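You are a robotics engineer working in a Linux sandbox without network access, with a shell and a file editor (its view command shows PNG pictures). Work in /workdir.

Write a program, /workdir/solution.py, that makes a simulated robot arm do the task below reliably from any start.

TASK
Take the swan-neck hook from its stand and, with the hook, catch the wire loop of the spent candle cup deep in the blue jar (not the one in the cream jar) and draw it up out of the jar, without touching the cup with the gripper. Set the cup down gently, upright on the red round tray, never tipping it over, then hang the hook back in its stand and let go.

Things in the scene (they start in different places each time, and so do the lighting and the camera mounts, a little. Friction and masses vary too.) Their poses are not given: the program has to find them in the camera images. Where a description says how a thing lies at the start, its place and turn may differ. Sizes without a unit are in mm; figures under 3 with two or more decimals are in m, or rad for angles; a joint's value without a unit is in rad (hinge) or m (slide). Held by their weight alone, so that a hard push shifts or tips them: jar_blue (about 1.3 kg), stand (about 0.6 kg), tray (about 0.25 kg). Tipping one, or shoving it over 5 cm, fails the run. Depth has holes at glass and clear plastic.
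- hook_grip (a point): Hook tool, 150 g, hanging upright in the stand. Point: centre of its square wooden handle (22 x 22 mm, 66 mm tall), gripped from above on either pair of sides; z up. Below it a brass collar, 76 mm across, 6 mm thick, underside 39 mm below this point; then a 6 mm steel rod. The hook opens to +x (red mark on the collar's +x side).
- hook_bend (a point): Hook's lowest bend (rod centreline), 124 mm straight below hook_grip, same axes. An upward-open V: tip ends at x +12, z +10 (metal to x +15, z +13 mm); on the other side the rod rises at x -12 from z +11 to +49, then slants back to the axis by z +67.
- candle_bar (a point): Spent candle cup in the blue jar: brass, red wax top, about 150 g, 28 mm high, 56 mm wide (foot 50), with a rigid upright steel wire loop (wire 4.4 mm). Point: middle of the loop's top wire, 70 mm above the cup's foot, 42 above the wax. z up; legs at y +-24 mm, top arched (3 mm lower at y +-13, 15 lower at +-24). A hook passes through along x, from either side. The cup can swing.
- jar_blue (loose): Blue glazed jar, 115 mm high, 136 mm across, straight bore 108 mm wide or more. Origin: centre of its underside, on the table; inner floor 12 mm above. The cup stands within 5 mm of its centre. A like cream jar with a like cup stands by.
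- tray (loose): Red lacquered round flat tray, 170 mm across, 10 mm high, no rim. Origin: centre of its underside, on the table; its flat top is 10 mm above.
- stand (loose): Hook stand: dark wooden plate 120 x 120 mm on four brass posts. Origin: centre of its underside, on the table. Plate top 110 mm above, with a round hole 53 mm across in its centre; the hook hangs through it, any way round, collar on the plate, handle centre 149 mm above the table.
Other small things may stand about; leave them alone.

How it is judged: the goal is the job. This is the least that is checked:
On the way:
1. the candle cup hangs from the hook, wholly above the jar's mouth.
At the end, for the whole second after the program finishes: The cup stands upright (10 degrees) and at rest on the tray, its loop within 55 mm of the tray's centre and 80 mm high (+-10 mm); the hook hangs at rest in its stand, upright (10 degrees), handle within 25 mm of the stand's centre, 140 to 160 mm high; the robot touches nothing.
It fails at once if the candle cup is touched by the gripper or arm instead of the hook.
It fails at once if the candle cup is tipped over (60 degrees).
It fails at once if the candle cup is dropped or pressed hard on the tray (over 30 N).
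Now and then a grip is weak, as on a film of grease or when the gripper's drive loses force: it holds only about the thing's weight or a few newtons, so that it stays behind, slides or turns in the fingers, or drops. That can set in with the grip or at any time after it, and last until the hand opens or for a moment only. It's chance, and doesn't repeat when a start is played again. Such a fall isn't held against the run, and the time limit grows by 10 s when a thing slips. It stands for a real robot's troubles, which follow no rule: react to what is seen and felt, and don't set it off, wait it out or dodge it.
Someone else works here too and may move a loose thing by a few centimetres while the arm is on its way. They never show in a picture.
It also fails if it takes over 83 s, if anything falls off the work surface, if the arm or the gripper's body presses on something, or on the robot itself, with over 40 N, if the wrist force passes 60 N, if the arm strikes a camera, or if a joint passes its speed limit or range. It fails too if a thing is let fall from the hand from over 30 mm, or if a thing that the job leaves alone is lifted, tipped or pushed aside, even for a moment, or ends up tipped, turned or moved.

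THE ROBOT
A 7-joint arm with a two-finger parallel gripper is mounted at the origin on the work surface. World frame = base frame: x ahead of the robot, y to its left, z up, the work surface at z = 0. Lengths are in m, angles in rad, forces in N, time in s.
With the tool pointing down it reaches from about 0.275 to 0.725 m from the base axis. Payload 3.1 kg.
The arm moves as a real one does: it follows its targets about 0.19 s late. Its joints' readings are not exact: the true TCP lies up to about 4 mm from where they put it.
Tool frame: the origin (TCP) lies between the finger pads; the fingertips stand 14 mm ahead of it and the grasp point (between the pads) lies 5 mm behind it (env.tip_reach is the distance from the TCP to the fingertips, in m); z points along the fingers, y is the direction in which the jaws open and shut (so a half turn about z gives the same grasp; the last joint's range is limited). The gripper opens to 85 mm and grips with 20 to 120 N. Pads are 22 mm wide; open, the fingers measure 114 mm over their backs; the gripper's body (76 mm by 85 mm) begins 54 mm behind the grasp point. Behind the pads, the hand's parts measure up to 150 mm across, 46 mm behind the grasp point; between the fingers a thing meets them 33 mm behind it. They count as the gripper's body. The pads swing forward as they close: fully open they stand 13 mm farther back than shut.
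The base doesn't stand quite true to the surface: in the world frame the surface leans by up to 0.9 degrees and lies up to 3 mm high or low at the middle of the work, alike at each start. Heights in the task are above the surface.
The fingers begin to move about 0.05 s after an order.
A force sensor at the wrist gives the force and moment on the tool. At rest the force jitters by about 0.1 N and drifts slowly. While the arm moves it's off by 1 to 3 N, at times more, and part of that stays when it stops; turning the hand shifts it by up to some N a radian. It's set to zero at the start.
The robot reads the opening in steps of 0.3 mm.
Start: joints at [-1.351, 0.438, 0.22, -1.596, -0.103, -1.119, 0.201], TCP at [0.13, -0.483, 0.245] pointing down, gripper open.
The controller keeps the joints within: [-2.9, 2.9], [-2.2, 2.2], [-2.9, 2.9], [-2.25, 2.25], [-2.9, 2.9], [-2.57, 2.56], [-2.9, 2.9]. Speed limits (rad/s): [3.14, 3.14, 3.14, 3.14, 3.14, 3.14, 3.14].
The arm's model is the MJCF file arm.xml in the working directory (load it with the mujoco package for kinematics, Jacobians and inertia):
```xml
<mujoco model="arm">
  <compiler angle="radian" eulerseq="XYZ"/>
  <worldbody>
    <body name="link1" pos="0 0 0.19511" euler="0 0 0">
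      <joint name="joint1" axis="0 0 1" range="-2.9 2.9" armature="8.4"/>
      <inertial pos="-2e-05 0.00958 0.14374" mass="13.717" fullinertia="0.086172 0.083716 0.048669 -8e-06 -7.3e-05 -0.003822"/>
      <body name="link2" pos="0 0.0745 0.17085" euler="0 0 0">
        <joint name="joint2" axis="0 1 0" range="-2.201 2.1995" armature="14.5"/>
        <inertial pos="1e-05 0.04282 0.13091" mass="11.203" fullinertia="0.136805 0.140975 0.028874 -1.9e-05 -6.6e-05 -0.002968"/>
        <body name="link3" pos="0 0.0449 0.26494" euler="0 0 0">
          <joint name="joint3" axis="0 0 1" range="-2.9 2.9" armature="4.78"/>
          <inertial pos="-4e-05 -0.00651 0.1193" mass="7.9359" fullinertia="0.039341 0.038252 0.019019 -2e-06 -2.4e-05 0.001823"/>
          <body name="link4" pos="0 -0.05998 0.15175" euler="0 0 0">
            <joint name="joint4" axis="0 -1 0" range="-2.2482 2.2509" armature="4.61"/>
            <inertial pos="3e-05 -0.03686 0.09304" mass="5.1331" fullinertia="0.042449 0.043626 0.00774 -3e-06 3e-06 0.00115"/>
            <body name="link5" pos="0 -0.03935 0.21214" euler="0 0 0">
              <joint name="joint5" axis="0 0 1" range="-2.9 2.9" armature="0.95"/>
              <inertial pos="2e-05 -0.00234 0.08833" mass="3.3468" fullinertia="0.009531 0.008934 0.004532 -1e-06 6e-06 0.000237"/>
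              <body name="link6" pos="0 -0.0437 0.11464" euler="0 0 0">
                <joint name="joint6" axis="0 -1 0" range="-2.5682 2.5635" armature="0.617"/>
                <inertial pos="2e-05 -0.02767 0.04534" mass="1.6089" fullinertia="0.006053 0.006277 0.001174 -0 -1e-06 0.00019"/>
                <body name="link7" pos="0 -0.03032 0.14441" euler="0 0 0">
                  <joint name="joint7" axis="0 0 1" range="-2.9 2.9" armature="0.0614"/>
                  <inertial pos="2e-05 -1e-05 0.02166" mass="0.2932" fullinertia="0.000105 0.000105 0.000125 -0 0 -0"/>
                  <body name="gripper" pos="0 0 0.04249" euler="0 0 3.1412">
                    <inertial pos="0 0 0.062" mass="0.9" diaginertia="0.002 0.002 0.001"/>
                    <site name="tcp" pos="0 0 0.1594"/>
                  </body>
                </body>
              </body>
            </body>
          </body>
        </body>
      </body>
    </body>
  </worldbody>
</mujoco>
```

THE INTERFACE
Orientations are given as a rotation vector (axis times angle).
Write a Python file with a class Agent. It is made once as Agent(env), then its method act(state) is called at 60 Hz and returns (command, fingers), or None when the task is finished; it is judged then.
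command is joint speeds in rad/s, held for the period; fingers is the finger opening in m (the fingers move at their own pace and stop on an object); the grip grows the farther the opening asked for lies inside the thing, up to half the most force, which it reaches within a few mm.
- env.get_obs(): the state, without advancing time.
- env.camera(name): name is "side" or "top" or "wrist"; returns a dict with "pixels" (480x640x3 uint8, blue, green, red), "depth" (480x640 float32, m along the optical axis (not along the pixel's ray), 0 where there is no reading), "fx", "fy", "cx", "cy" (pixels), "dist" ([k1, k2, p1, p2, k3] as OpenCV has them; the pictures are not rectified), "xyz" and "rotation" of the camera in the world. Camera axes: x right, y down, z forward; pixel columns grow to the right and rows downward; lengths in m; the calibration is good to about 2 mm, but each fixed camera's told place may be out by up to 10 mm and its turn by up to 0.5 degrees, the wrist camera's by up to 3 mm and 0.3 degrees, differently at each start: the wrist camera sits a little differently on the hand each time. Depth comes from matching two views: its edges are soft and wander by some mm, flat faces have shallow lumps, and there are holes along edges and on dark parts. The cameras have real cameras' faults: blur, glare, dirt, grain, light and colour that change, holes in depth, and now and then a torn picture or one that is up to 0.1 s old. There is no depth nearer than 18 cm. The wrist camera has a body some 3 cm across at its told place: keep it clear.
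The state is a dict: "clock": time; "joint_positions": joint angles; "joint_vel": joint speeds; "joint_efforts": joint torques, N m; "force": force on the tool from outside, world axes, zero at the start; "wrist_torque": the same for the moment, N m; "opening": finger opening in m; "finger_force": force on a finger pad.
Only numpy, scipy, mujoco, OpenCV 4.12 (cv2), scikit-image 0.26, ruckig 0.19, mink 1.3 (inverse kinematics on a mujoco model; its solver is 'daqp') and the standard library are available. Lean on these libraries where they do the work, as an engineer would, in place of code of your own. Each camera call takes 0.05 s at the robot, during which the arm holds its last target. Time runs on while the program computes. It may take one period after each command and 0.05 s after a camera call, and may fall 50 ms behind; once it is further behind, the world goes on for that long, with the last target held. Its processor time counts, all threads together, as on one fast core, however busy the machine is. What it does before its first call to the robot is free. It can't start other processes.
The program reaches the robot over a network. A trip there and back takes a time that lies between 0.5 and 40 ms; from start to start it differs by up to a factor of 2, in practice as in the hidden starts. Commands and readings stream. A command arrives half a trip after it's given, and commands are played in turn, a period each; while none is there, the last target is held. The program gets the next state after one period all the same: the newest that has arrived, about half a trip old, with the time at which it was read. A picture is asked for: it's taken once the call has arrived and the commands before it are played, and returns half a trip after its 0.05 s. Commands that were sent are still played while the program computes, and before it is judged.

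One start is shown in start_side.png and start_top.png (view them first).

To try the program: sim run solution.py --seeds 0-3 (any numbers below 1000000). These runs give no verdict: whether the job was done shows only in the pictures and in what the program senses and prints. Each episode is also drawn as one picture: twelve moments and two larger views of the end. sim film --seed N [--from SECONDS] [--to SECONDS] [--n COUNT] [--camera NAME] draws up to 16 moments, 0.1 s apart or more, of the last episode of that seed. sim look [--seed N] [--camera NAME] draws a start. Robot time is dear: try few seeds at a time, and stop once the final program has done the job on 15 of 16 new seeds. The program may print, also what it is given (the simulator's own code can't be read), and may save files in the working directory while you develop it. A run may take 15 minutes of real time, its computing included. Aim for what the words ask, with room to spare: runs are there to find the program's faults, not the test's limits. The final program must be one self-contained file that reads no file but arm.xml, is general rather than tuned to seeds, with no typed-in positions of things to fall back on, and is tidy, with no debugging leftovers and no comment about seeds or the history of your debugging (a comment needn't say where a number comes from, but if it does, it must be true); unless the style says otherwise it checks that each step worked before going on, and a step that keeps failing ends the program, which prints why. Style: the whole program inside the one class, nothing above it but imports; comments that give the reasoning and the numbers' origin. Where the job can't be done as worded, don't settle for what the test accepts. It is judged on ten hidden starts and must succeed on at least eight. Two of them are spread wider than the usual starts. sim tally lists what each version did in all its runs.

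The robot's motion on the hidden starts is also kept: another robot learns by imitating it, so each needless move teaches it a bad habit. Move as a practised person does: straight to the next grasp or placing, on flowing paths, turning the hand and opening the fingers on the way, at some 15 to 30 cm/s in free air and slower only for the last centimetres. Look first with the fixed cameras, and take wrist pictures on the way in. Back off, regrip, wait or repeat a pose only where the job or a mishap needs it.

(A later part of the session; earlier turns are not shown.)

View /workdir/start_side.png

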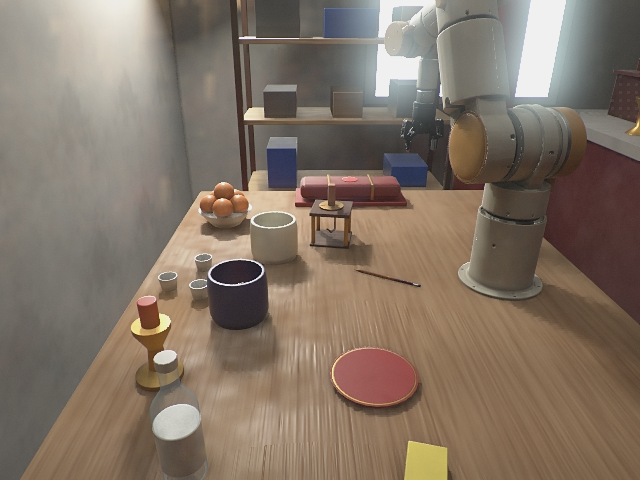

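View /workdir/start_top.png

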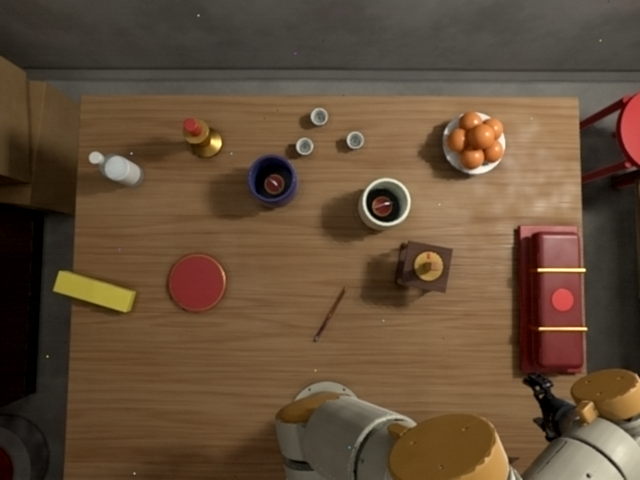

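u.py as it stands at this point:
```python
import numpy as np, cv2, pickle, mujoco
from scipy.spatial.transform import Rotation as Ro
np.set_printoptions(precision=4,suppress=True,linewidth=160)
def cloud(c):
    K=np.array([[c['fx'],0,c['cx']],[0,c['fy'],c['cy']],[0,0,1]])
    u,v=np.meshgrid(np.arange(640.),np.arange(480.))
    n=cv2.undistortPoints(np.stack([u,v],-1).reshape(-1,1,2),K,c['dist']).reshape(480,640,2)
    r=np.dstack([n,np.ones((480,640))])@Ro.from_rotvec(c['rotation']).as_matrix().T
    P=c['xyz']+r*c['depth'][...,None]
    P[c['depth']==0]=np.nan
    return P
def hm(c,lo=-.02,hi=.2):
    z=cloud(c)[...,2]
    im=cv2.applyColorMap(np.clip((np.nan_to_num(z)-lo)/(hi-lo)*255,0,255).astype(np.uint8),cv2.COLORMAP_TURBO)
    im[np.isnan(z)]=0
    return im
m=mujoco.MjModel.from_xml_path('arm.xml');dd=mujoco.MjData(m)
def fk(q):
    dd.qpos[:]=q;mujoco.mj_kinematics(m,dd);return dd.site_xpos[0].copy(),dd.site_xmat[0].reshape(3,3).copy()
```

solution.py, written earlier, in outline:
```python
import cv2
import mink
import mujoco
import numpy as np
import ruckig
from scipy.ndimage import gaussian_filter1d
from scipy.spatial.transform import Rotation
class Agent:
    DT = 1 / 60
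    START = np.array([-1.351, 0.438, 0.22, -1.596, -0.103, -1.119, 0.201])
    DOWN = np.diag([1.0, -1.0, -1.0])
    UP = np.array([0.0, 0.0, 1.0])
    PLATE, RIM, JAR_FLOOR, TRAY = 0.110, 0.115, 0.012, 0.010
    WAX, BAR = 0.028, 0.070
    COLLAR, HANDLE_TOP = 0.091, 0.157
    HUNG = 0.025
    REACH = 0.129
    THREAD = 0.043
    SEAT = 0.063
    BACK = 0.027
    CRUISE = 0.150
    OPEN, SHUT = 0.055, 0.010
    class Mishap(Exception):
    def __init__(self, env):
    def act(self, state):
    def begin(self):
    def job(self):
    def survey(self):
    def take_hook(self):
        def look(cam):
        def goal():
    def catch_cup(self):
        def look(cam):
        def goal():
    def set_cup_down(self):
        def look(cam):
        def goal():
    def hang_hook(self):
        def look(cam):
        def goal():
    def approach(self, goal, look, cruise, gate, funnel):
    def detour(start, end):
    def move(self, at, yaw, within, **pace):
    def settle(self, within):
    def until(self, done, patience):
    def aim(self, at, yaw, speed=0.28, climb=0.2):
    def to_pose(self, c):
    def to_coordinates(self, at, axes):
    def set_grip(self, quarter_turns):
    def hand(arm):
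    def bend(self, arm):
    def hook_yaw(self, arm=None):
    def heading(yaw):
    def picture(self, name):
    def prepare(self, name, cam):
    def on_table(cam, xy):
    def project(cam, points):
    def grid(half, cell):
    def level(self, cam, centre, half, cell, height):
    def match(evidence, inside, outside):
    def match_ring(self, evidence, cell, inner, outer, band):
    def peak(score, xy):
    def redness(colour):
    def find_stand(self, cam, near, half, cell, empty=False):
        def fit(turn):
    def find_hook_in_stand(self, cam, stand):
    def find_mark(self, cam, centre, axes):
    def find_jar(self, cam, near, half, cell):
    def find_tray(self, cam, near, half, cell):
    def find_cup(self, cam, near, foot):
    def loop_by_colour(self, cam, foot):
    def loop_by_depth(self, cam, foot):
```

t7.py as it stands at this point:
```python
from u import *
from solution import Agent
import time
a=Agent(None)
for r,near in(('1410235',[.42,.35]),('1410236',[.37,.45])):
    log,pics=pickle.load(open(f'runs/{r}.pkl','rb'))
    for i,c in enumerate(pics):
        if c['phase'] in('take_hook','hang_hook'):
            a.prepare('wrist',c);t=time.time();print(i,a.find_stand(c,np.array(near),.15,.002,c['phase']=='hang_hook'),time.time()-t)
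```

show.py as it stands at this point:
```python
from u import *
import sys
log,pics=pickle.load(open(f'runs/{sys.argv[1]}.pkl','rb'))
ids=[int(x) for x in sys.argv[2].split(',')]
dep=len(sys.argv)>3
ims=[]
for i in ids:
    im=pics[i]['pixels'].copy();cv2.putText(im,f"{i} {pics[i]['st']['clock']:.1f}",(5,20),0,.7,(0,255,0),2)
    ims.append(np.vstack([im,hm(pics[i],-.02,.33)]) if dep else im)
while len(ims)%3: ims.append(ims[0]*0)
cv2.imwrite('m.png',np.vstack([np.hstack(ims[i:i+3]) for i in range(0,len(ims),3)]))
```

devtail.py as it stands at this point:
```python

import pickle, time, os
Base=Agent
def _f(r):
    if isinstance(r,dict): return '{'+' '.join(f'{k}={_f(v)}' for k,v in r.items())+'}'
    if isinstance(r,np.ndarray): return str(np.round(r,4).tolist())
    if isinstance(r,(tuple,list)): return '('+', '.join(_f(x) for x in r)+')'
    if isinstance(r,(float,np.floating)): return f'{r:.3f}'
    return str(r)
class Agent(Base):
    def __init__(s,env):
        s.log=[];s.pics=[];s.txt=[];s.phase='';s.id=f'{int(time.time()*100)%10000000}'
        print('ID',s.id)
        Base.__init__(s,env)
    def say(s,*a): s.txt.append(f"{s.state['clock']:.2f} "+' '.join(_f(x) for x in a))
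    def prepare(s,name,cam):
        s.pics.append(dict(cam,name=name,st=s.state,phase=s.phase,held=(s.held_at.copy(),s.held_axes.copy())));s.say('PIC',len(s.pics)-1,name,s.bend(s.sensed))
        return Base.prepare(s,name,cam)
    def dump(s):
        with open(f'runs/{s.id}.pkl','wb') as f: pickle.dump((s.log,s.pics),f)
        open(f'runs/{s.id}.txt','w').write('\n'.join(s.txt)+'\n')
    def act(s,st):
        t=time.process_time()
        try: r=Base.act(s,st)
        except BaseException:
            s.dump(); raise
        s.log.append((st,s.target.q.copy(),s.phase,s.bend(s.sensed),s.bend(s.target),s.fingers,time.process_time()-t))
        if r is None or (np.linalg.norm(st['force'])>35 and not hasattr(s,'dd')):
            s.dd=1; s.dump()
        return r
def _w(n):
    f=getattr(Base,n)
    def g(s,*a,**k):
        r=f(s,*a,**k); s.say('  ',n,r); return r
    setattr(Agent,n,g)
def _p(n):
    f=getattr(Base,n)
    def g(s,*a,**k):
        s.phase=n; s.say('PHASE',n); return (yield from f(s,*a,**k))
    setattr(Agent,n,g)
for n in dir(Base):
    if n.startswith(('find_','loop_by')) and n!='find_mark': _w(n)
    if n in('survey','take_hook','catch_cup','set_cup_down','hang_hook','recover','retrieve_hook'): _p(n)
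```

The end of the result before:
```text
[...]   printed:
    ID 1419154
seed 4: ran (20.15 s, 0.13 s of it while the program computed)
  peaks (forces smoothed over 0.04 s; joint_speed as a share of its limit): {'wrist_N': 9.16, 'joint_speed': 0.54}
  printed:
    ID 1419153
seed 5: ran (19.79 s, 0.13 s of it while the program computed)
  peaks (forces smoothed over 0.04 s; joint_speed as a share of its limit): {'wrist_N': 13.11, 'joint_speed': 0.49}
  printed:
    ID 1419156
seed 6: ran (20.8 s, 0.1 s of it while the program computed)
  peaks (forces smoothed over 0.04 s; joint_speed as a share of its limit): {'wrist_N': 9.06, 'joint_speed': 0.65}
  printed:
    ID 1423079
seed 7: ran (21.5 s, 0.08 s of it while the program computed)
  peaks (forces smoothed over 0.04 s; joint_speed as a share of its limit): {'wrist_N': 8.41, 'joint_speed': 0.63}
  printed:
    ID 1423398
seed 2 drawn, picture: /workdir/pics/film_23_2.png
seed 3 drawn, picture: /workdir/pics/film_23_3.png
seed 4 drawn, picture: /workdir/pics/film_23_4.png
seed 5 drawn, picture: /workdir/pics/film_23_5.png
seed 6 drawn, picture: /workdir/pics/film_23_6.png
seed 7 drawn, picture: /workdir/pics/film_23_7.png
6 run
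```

```bash
cd /workdir; sed -i "s/s.id=f'{int(time.time()\*100)%10000000}'/s.id=f'{int(time.time())%100000}'+os.urandom(1).hex()/" devtail.py; cat > t7.py <<'E'
from u import *
from solution import Agent
a=Agent(None);ims=[]
for r,ids in(('1410235',[3,15,16,17]),('1410236',[3,17,18,19])):
    log,pics=pickle.load(open(f'runs/{r}.pkl','rb'))
    for i in ids:
        c=a.prepare('wrist',pics[i]);s=a.find_stand(c,np.array(pics[4]['xyz'][:2]*0+log[330 if r[-1]=='5' else 360][3][:2]),.15,.002,i>3)
        xy,col,ab=a.level(c,s['at'],.11,.0005,.11)
        col=col.astype(np.uint8);m=np.abs(ab)<.011
        col[m]=col[m]*.6+np.array([0,100,0]);n=np.isnan(ab);col[n]=col[n]*.6+np.array([100,0,0])
        cv2.circle(col,(220,220),53,(0,0,255));cv2.circle(col,(220,220),120,(0,0,255));cv2.circle(col,(220,220),170,(0,0,255))
        ims.append(col[::-1,::-1])
cv2.imwrite('m.png',np.vstack([np.hstack(ims[:4]),np.hstack(ims[4:])]))
E
python t7.py; cat > plot.py <<'E'
from u import *
import sys
def plot(ser,t,h=170,w=1800,name=''):
    im=np.full((h,w,3),255,np.uint8);ser=np.array(ser).reshape(len(t),-1);lo,hi=ser.min(),ser.max()+1e-9
    cs=[(0,0,255),(0,160,0),(255,0,0),(0,0,0),(200,0,200),(0,150,200),(150,150,0)]
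    for s in range(int(t[-1])+1): x=int(s/t[-1]*w);cv2.line(im,(x,0),(x,h),(220,220,220));cv2.putText(im,str(s),(x,h-3),0,.4,(0,0,0))
    for k in range(ser.shape[1]): cv2.polylines(im,[np.c_[t/t[-1]*w,h-5-(ser[:,k]-lo)/(hi-lo)*(h-10)].astype(np.int32)],False,cs[k])
    cv2.putText(im,f'{name} {lo:.3f}..{hi:.3f}',(5,15),0,.5,(0,0,0));return im
log,pics=pickle.load(open(f'runs/{sys.argv[1]}.pkl','rb'))
t=np.array([l[0]['clock'] for l in log]);g=lambda k:[l[0][k] for l in log]
b=np.array([l[3] for l in log]);v=np.linalg.norm(np.diff(b,axis=0,prepend=b[:1]),axis=1)/np.maximum(np.diff(t,prepend=-1),1/120)
cv2.imwrite('m2.png',np.vstack([plot(b[:,:2],t,name='xy'),plot(b[:,2],t,name='z'),plot(np.minimum(v,.5),t,name='speed'),plot(g('joint_vel'),t,name='qd'),plot(g('force'),t,name='F'),plot(g('wrist_torque'),t,name='T'),plot(g('finger_force'),t,100,name='ff'),plot(g('opening'),t,100,name='open'),plot([l[6] for l in log],t,100,name='cpu')]))
E
python plot.py 1419156
```

View /workdir/m.png

View /workdir/m2.png

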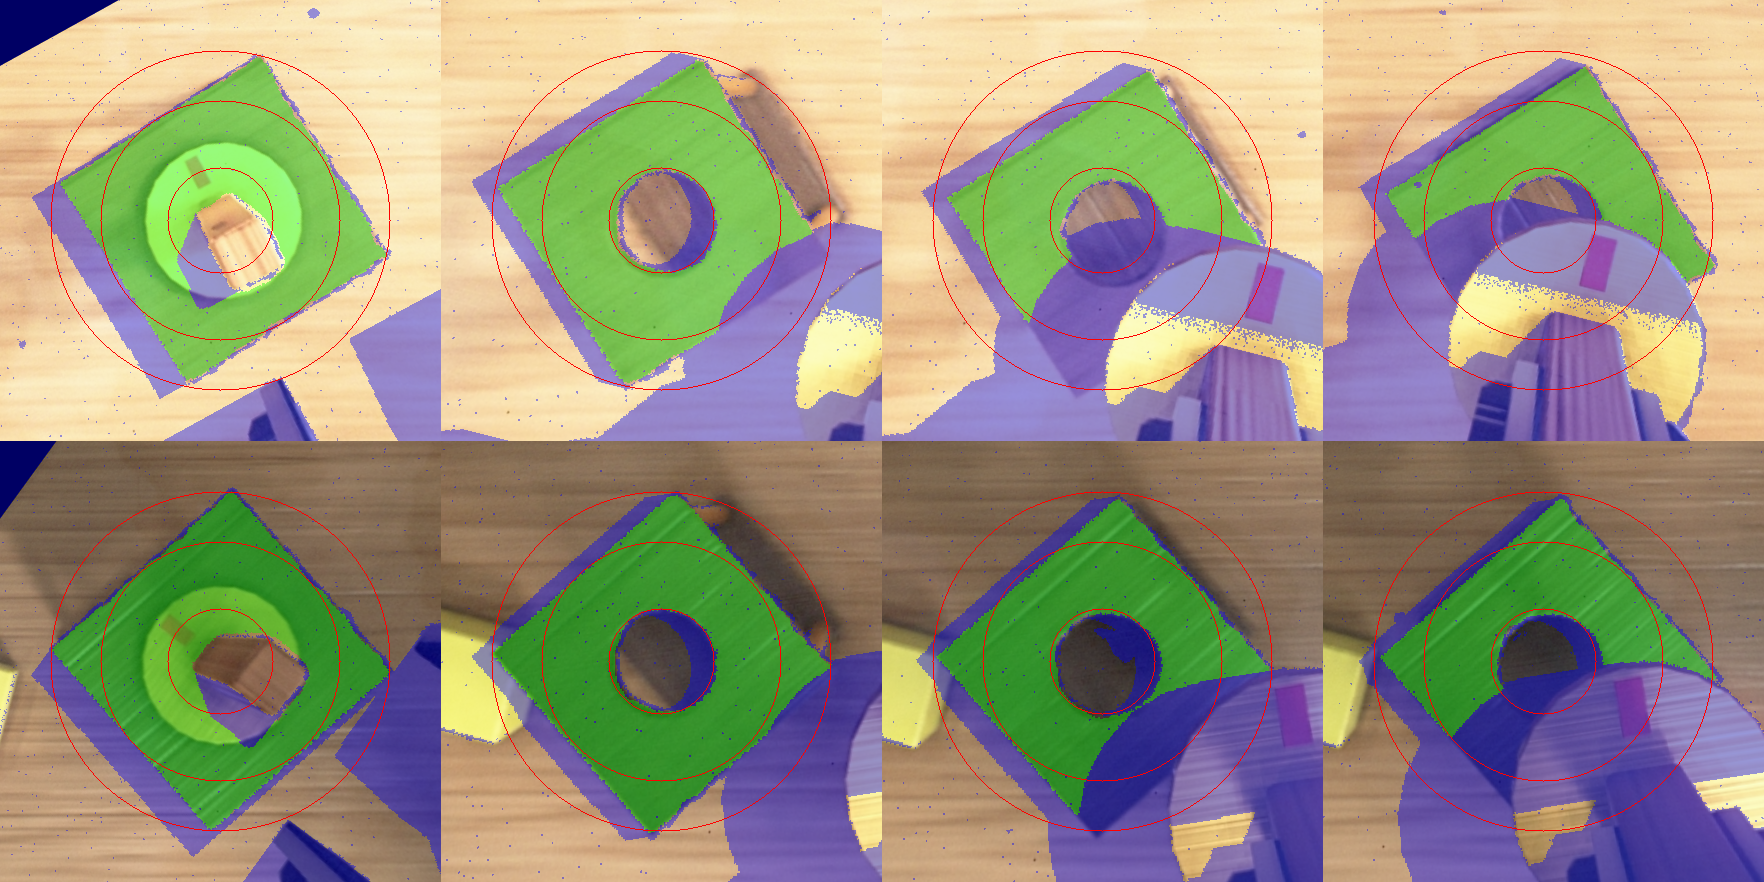

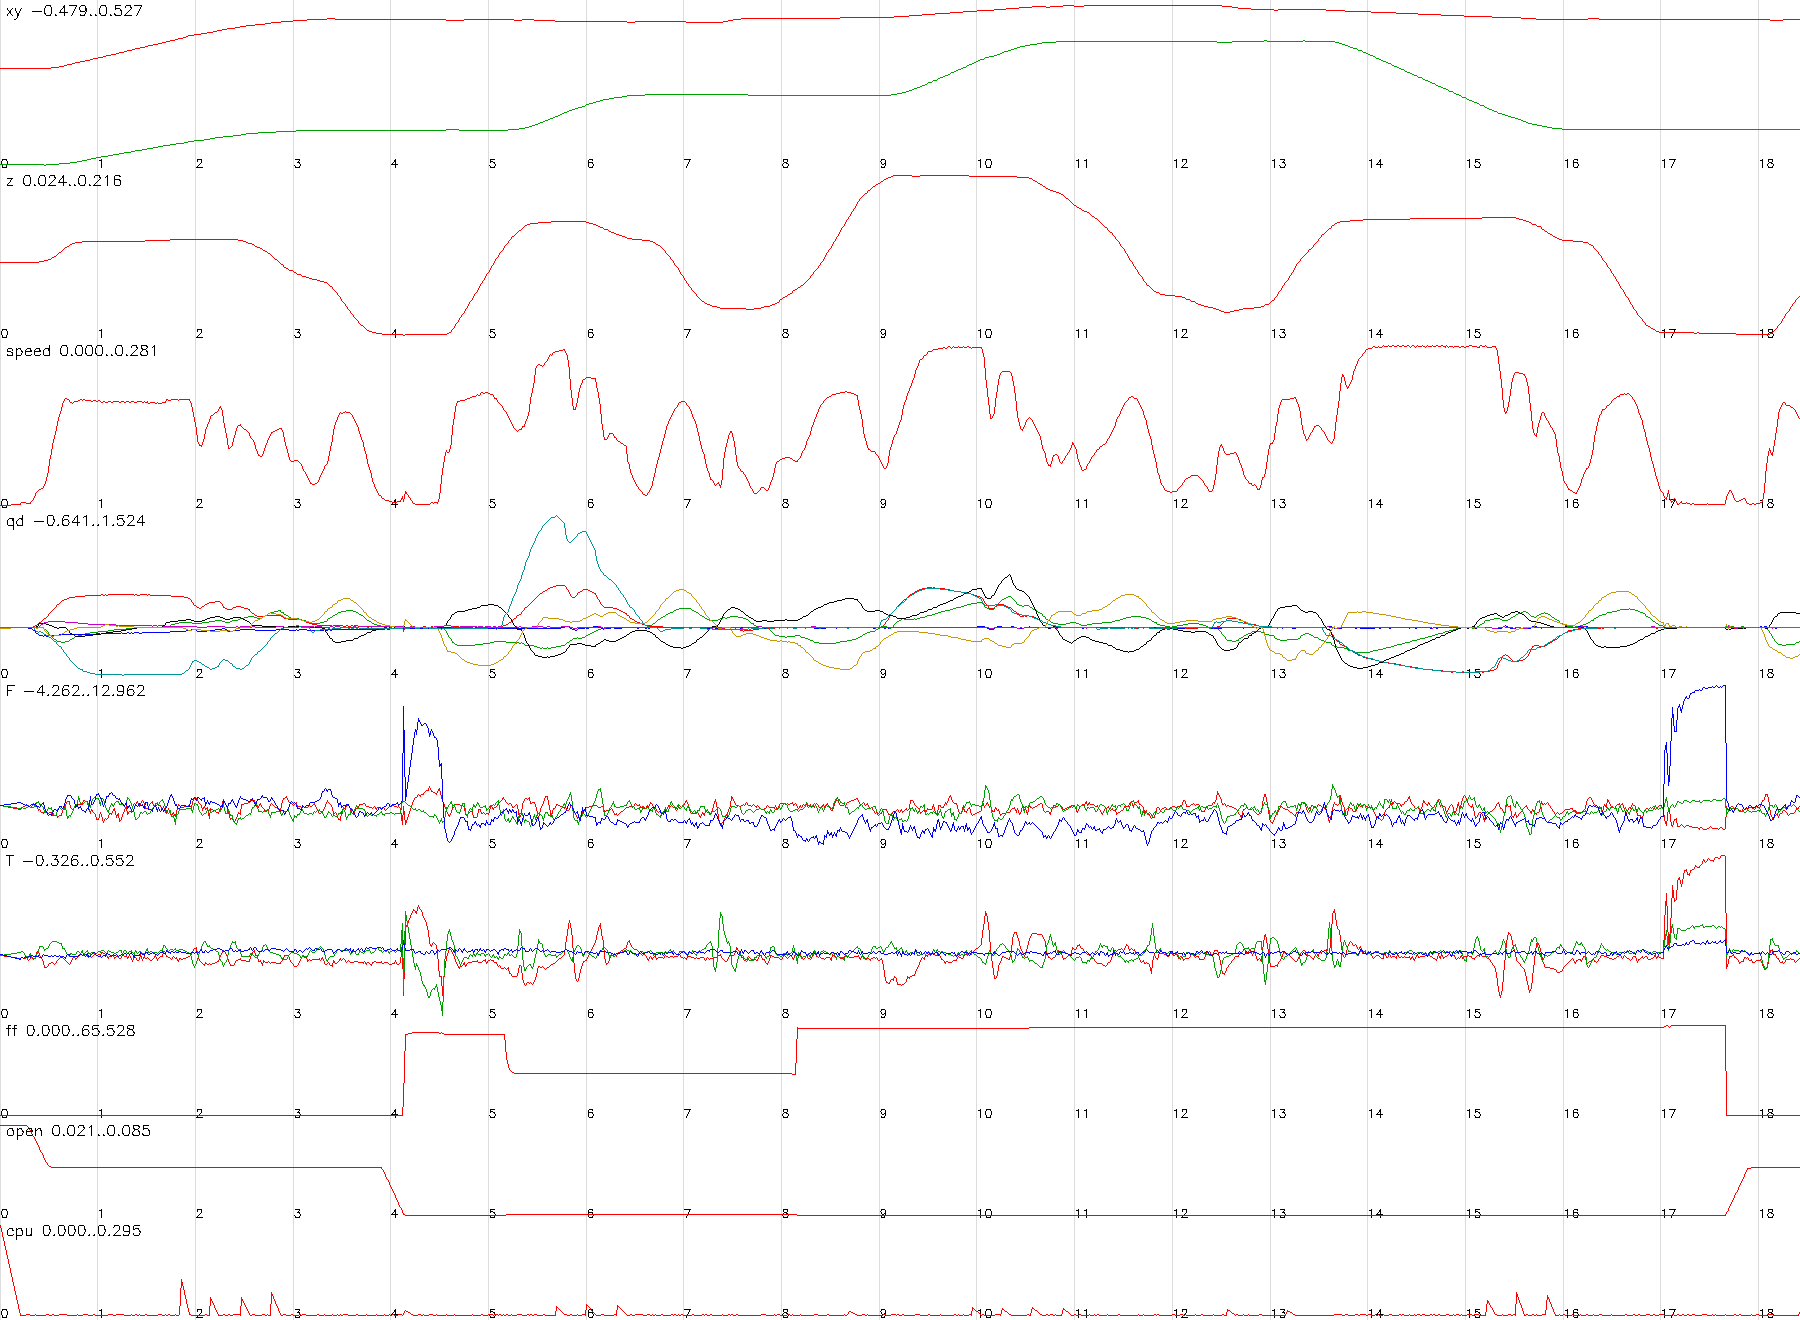

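```bash
cd /workdir; grep -h -A12 'PHASE set_cup' runs/1419154.txt runs/1419153.txt; cat > t8.py <<'E'
from u import *
from solution import Agent
import glob
a=Agent(None)
for f in sorted(glob.glob('runs/*.pkl')):
    log,pics=pickle.load(open(f,'rb'));print(f)
    for i,c in enumerate(pics):
        if c['st']['finger_force']<10: continue
        a.prepare('wrist',c)
        Rc=np.array([[0,-0.9495,-0.3138],[1,0,0],[0,-0.3138,0.9495]]);tc=np.array([0.0791,-0.0221,-0.1285])
        P=(a.rays['wrist']*c['depth'][...,None])[c['depth']>0]@Rc.T+tc
        r=np.hypot(P[:,0],P[:,1]);Q=P[(r<.034)&(r>.02)&(np.abs(P[:,2]-.038)<.015)]
        if len(Q)<20: print(i,'none');continue
        A=np.c_[Q[:,:2],np.ones(len(Q))];k=np.ones(len(Q),bool)
        for _ in range(3):
            pl=np.linalg.lstsq(A[k],Q[k,2],rcond=None)[0];e=np.abs(Q[:,2]-A@pl);k=e<3*np.median(e[k])
        red=a.redness(c['pixels'][215:270,350:410].astype(float));v,u=np.nonzero(red>(red.max()+np.median(red))/2)
        print(i,len(Q),np.degrees(pl[:2]),'%.1f %.2f'%(pl[2]*1e3,np.median(e)*1e3),'mark %.1f %.1f %d'%(u.mean()+350,v.mean()+215,len(u)),c['st']['finger_force'].__round__())
E
python t8.py
```

```text
7.73 PHASE set_cup_down
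9.43 PIC 9 wrist [0.52, 0.1802, 0.2173]
9.43    find_tray {at=[0.499, 0.3305, 0.0079] score=1.242}
9.73 PIC 10 wrist [0.5109, 0.247, 0.2173]
9.73    find_tray {at=[0.5035, 0.329, 0.0077] score=1.013}
10.03 PIC 11 wrist [0.5058, 0.3045, 0.2157]
10.03    find_tray {at=[0.5035, 0.3275, 0.0075] score=0.963}
11.75 PIC 12 wrist [0.4906, 0.3267, 0.0563]
12.37 PIC 13 wrist [0.4733, 0.3291, 0.096]
12.37 PHASE hang_hook
14.83 PIC 14 wrist [0.4418, -0.2114, 0.1645]
14.83    find_stand {at=[0.432, -0.3435, 0.0017] score=1.582}
15.14 PIC 15 wrist [0.438, -0.2831, 0.1633]
--
9.55 PHASE set_cup_down
10.78 PIC 10 wrist [0.5256, 0.2835, 0.2173]
10.78    find_tray {at=[0.4615, 0.4075, 0.0064] score=1.423}
11.09 PIC 11 wrist [0.4999, 0.3478, 0.2166]
11.09    find_tray {at=[0.4625, 0.4085, 0.0067] score=1.061}
11.39 PIC 12 wrist [0.4759, 0.3929, 0.2122]
11.39    find_tray {at=[0.462, 0.409, 0.0068] score=0.928}
11.70 PIC 13 wrist [0.4698, 0.407, 0.1898]
11.70    find_tray {at=[0.4635, 0.4075, 0.0068] score=0.906}
13.27 PIC 14 wrist [0.4525, 0.3991, 0.0556]
13.88 PIC 15 wrist [0.4374, 0.391, 0.0935]
13.88 PHASE hang_hook
16.73 PIC 16 wrist [0.5065, -0.2527, 0.1644]
runs/1410235.pkl
4 2671 [-0.2023  0.4481] 39.8 0.39 mark 378.1 237.9 446 58
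5 2682 [-0.1357  0.4209] 39.9 0.39 mark 378.4 238.6 489 59
6 2682 [-0.2822  0.4577] 39.9 0.39 mark 378.3 238.5 517 59
7 2711 [-0.0313  0.3948] 39.9 0.39 mark 378.0 238.0 529 59
8 2712 [-0.2368  0.4298] 40.0 0.40 mark 378.0 238.0 535 59
9 2670 [-0.3023  0.5278] 39.9 0.40 mark 378.8 237.6 548 59
10 2659 [-0.4414  0.4348] 39.9 0.37 mark 378.8 237.6 550 59
11 2663 [-0.1855  0.4096] 39.9 0.39 mark 378.8 237.6 536 59
12 2656 [-0.2891  0.4941] 39.9 0.39 mark 378.9 237.5 537 59
13 2671 [-0.1322  0.4163] 39.9 0.39 mark 378.5 237.2 535 59
14 2667 [-0.0876  0.3852] 39.8 0.39 mark 378.7 237.4 536 59
15 2651 [-0.1132  0.3749] 39.8 0.40 mark 378.4 238.3 530 59
16 2625 [-0.3363  0.4877] 39.8 0.41 mark 378.5 238.3 528 59
17 2684 [-0.1698  0.4133] 39.9 0.39 mark 378.5 238.1 538 59
runs/1410236.pkl
4 1115 [-1.3367  0.2101] 37.6 0.41 mark 372.8 239.4 554 58
5 1112 [-1.245   0.2377] 37.6 0.39 mark 373.0 238.9 568 59
6 1127 [-1.5191  0.2436] 37.6 0.40 mark 373.0 238.9 571 59
7 1142 [-1.4236  0.3669] 37.6 0.39 mark 373.0 239.0 572 59
8 1127 [-1.4204  0.2373] 37.7 0.39 mark 373.0 238.7 582 59
9 1111 [-1.8506  0.1455] 37.5 0.41 mark 373.0 239.0 581 59
10 1105 [-1.7556  0.2587] 37.6 0.38 mark 375.5 236.9 638 59
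11 1109 [-1.7424  0.344 ] 37.5 0.40 mark 375.8 236.8 651 59
12 1098 [-2.2436  0.1812] 37.5 0.39 mark 374.8 237.4 628 59
13 1102 [-1.6581  0.1728] 37.6 0.39 mark 375.6 236.7 640 59
14 1107 [-1.6364  0.3437] 37.5 0.41 mark 375.3 237.0 632 59
15 1106 [-1.6166  0.2855] 37.5 0.39 mark 374.9 237.0 632 59
16 1083 [-1.4471  0.2425] 37.6 0.41 mark 376.3 236.9 655 59
17 1100 [-1.232   0.1641] 37.6 0.39 mark 372.8 239.0 558 59
18 1101 [-1.6537  0.1057] 37.6 0.39 mark 372.7 239.3 576 59
19 1123 [-1.8716  0.2792] 37.6 0.39 mark 372.9 238.9 561 59
runs/1419153.pkl
5 2781 [ 0.1405 -0.2523] 39.9 0.39 mark 377.7 234.3 474 59
6 2769 [ 0.1121 -0.1659] 39.9 0.39 mark 377.7 234.8 532 59
7 2734 [ 0.3571 -0.162 ] 39.8 0.40 mark 377.5 235.0 530 59
8 2744 [ 0.1803 -0.2999] 39.9 0.38 mark 377.9 234.8 541 59
9 2752 [ 0.0838 -0.1628] 39.8 0.39 mark 377.8 234.8 537 59
10 2781 [ 0.1368 -0.1805] 39.9 0.39 mark 377.7 235.0 536 59
11 2785 [ 0.2757 -0.2432] 39.9 0.39 mark 377.7 235.0 538 59
12 2772 [ 0.1115 -0.1327] 39.9 0.39 mark 377.7 235.0 538 59
13 2743 [ 0.32   -0.2479] 39.9 0.40 mark 377.9 234.8 537 59
14 2773 [ 0.2617 -0.2866] 39.9 0.39 mark 378.0 234.6 540 59
15 2755 [ 0.1902 -0.2183] 39.8 0.40 mark 378.1 234.6 548 59
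16 2757 [ 0.2464 -0.1719] 39.8 0.39 mark 377.9 234.9 534 59
17 2770 [ 0.186  -0.1769] 39.8 0.40 mark 377.7 235.0 524 59
18 2751 [ 0.281  -0.2868] 39.9 0.43 mark 377.7 235.0 521 59
runs/1419154.pkl
4 2393 [0.8113 0.2771] 39.5 0.39 mark 376.7 235.9 546 58
5 2415 [0.6791 0.3358] 39.5 0.38 mark 376.6 235.9 546 59
6 2387 [0.4686 0.3893] 39.5 0.39 mark 376.6 235.9 546 59
7 2406 [0.409 0.403] 39.5 0.39 mark 376.8 235.8 551 59
8 2406 [0.5239 0.3003] 39.5 0.39 mark 376.6 235.9 557 59
9 2398 [0.3772 0.2599] 39.5 0.40 mark 376.8 236.0 559 59
10 2374 [0.5088 0.2239] 39.5 0.38 mark 376.7 236.0 561 59
11 2391 [0.7561 0.3238] 39.5 0.39 mark 376.7 236.0 561 59
12 2420 [0.7916 0.3141] 39.5 0.40 mark 377.4 235.7 568 59
13 2393 [0.449  0.3215] 39.5 0.38 mark 377.2 235.5 573 59
14 2390 [0.6259 0.3495] 39.5 0.38 mark 376.8 235.9 553 59
15 2384 [0.71   0.2746] 39.5 0.39 mark 376.8 235.9 553 59
16 2415 [0.8101 0.2864] 39.5 0.40 mark 376.8 235.9 553 59
runs/1419156.pkl
5 1544 [-0.4175 -0.0746] 38.7 0.37 mark 378.8 235.2 529 59
6 1491 [-0.0634 -0.173 ] 38.6 0.39 mark 379.0 235.4 556 30
7 1499 [-0.1023 -0.1632] 38.7 0.39 mark 378.8 235.5 557 30
8 1504 [-0.1975 -0.1567] 38.6 0.37 mark 378.8 235.5 560 30
9 2487 [ 0.3889 -0.114 ] 40.6 0.40 mark 378.0 235.0 537 63
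10 2547 [ 0.3661 -0.2313] 40.8 0.39 mark 378.1 235.0 533 63
11 2543 [ 0.1915 -0.103 ] 40.8 0.41 mark 378.0 234.9 539 63
12 2535 [ 0.2841 -0.0503] 40.8 0.40 mark 378.0 234.8 538 63
13 2547 [ 0.2119 -0.1096] 40.8 0.39 mark 378.2 234.9 536 63
14 2546 [ 0.4859 -0.0928] 40.8 0.39 mark 378.4 234.7 542 64
15 2531 [ 0.3389 -0.0415] 40.8 0.40 mark 378.4 234.6 546 64
16 2525 [ 0.8332 -0.0735] 40.7 0.39 mark 378.1 235.1 542 64
17 2540 [ 0.495  -0.0536] 40.7 0.38 mark 378.1 235.2 541 64
18 2549 [ 0.4288 -0.0438] 40.7 0.40 mark 378.1 235.1 544 64
runs/1423079.pkl
4 1771 [0.0162 0.2749] 38.5 0.37 mark 378.8 239.6 571 58
5 1777 [-0.2766  0.4499] 38.5 0.38 mark 378.9 239.8 580 59
6 1783 [-0.1757  0.3413] 38.5 0.39 mark 379.0 239.6 575 59
7 1762 [-0.5752  0.2459] 38.5 0.39 mark 379.5 238.9 569 59
8 1774 [0.1412 0.1795] 38.5 0.39 mark 377.9 237.9 606 59
9 1804 [-0.2235  0.2719] 38.5 0.38 mark 378.1 238.2 592 59
10 1791 [0.0879 0.2602] 38.6 0.41 mark 377.9 238.1 591 59
11 1813 [-0.0029  0.3469] 38.6 0.39 mark 378.0 237.7 587 59
12 1811 [0.729  0.2184] 38.5 0.39 mark 378.9 237.2 610 59
13 1835 [0.3427 0.251 ] 38.6 0.40 mark 379.0 237.0 609 59
14 1812 [0.033  0.2627] 38.5 0.39 mark 378.6 236.5 623 59
15 1811 [-0.2637  0.2606] 38.6 0.40 mark 379.3 236.9 615 59
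16 1765 [0.2759 0.3759] 38.5 0.41 mark 379.0 239.7 570 59
17 1781 [0.2327 0.2841] 38.5 0.42 mark 379.0 239.7 569 59
18 1779 [-0.1192  0.3569] 38.5 0.40 mark 378.9 239.8 581 59
runs/1423398.pkl
5 2063 [0.27   0.0514] 39.0 0.40 mark 374.8 238.4 581 58
6 2020 [ 0.467  -0.0497] 38.9 0.41 mark 374.7 237.5 566 55
7 2028 [ 0.4004 -0.075 ] 38.9 0.41 mark 374.7 237.5 560 55
8 2027 [ 0.3006 -0.0354] 38.9 0.40 mark 375.7 236.8 577 55
9 2026 [ 0.1708 -0.1428] 38.9 0.40 mark 374.7 237.4 559 54
10 2074 [ 0.0922 -0.1343] 39.0 0.40 mark 374.8 237.3 557 55
11 2088 [ 0.3055 -0.1385] 39.0 0.40 mark 374.8 237.3 558 55
12 2065 [-0.277  -0.0806] 39.1 0.38 mark 374.8 236.9 542 55
13 2507 [-3.6633 -0.0139] 41.2 0.39 mark 375.1 230.2 536 55
14 2509 [-3.4644 -0.0508] 41.0 0.38 mark 375.2 230.1 520 55
15 2442 [-3.979   0.0203] 41.0 0.40 mark 375.4 230.4 544 55
16 2463 [-3.5253 -0.0726] 41.0 0.39 mark 375.2 230.4 532 55
17 2496 [-3.7846  0.0261] 41.1 0.37 mark 375.4 230.0 532 55
18 2464 [-3.6651  0.0843] 41.1 0.38 mark 375.1 230.0 519 55
```

```bash
cd /workdir; cat > t9.py <<'E'
from u import *
from solution import Agent
a=Agent(None)
for r,T in(('1419153',12.5),('1419154',10.4)):
    log,pics=pickle.load(open(f'runs/{r}.pkl','rb'));print(log[-1][0]['clock'])
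    for l in log[::6]:
        if abs(l[0]['clock']-T)<.7: print(round(l[0]['clock'],2),l[3],fk(l[0]['joint_positions'])[0][2])
    for c in pics:
        if c['phase'] in('set_cup_down','survey'):
            a.prepare(c['name'],c);print(c['st']['clock'],a.find_tray(c,np.array([.48,.35]),.2,.003))
E
python t9.py; cat runs/1423398.txt | grep -v find; python plot.py 1423398; python show.py 1423398 10,11,12,13,14,15
```

View /workdir/m2.png

View /workdir/m.png

```text
19.4917
11.8 [0.4684 0.4069 0.1799] 0.3088900637149517
11.9 [0.4674 0.407  0.173 ] 0.301968456432978
12.0 [0.468  0.4082 0.1657] 0.29467984089935306
12.1 [0.468  0.4084 0.1538] 0.2827927562259545
12.2 [0.4673 0.4084 0.1368] 0.26582536033333415
12.3 [0.4665 0.4082 0.1179] 0.24685172188620824
12.4 [0.4655 0.4077 0.0995] 0.22848422475145333
12.5 [0.4646 0.4069 0.0855] 0.2144656169110078
12.6 [0.4645 0.407  0.0785] 0.20750974822527027
12.7 [0.4653 0.4079 0.0767] 0.20569047091220757
12.8 [0.4657 0.4082 0.0747] 0.20370960027937018
12.9 [0.465  0.4079 0.0702] 0.19918889909817136
13.0 [0.4642 0.4073 0.065 ] 0.19403754511677382
13.1 [0.4629 0.4061 0.0611] 0.19013675801911914
13.2 [0.4568 0.4017 0.0556] 0.1845790263477945
0.0 {'at': array([0.4665, 0.41  , 0.0068]), 'score': 1.5327014923095703}
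10.7833 {'at': array([0.4614, 0.4082, 0.0064]), 'score': 1.4282290935516357}
11.0917 {'at': array([0.4625, 0.4095, 0.0067]), 'score': 1.0636659860610962}
11.3917 {'at': array([0.462 , 0.4092, 0.0068]), 'score': 0.9317521452903748}
11.7 {'at': array([0.4635, 0.4085, 0.0068]), 'score': 0.9109339714050293}
13.2667 {'at': array([0.4785, 0.3995, 0.0064]), 'score': 1.0369677543640137}
13.8833 {'at': array([0.478 , 0.399 , 0.0068]), 'score': 1.1286814212799072}
17.5583
9.73 [0.5109 0.247  0.2173] 0.3463363487102669
9.9 [0.5072 0.2838 0.2166] 0.34564620657562195
10.0 [0.5061 0.2987 0.2164] 0.3454029182929128
10.17 [0.5043 0.3206 0.2075] 0.3365360191858454
10.27 [0.503  0.3243 0.2007] 0.3296612452989735
10.37 [0.5071 0.3301 0.1924] 0.3214218059721057
10.47 [0.5062 0.3305 0.1764] 0.30536312869373183
10.57 [0.5059 0.3305 0.158 ] 0.2870456347352074
10.67 [0.5056 0.3303 0.1387] 0.267666770968783
10.77 [0.5052 0.33   0.1189] 0.24792529525608242
10.87 [0.5045 0.3295 0.1005] 0.22950131508518548
10.97 [0.5037 0.3291 0.0869] 0.2159211402913829
11.07 [0.5041 0.3289 0.0802] 0.2091747430322465
0.0 {'at': array([0.4935, 0.317 , 0.0086]), 'score': 1.5642131567001343}
9.4333 {'at': array([0.5005, 0.3295, 0.0079]), 'score': 1.241298794746399}
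9.7333 {'at': array([0.5035, 0.3285, 0.0077]), 'score': 1.0078859329223633}
10.0333 {'at': array([0.5025, 0.3275, 0.0075]), 'score': 0.9617583155632019}
11.75 {'at': array([0.4898, 0.347 , 0.0071]), 'score': 0.8695225715637207}
12.3667 {'at': array([0.489 , 0.3492, 0.0073]), 'score': 0.9528321623802185}
0.00 PHASE survey
0.00 PIC 0 top [0.1296, -0.4772, 0.1108]
0.00    loop_by_colour 0.396
0.16 PHASE take_hook
1.26 PIC 1 wrist [0.2799, -0.4736, 0.1376]
1.56 PIC 2 wrist [0.3316, -0.4704, 0.1368]
1.86 PIC 3 wrist [0.3767, -0.4668, 0.1223]
2.17 PIC 4 wrist [0.4098, -0.4607, 0.0981]
3.34 PIC 5 wrist [0.4174, -0.4616, 0.0245]
4.11 PHASE catch_cup
5.56 PIC 6 wrist [0.4848, -0.1903, 0.1619]
5.56    loop_by_depth -2.665
5.88 PIC 7 wrist [0.5011, -0.1221, 0.1608]
5.88    loop_by_depth -2.677
6.18 PIC 8 wrist [0.5172, -0.0703, 0.1461]
6.18    loop_by_depth -2.649
8.53 PIC 9 wrist [0.5509, -0.0432, 0.1694]
8.53 PHASE set_cup_down
10.48 PIC 10 wrist [0.5002, 0.3548, 0.2162]
10.79 PIC 11 wrist [0.4921, 0.4261, 0.2176]
11.11 PIC 12 wrist [0.4852, 0.4821, 0.2035]
12.82 PIC 13 wrist [0.4774, 0.4929, 0.0548]
13.43 PIC 14 wrist [0.4621, 0.4851, 0.0944]
13.43 PHASE hang_hook
16.84 PIC 15 wrist [0.4296, -0.3217, 0.1659]
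17.14 PIC 16 wrist [0.4272, -0.3896, 0.165]
17.44 PIC 17 wrist [0.4245, -0.4392, 0.1492]
17.75 PIC 18 wrist [0.4181, -0.4556, 0.1367]
20.13 PIC 19 wrist [0.4165, -0.4542, 0.0735]
```

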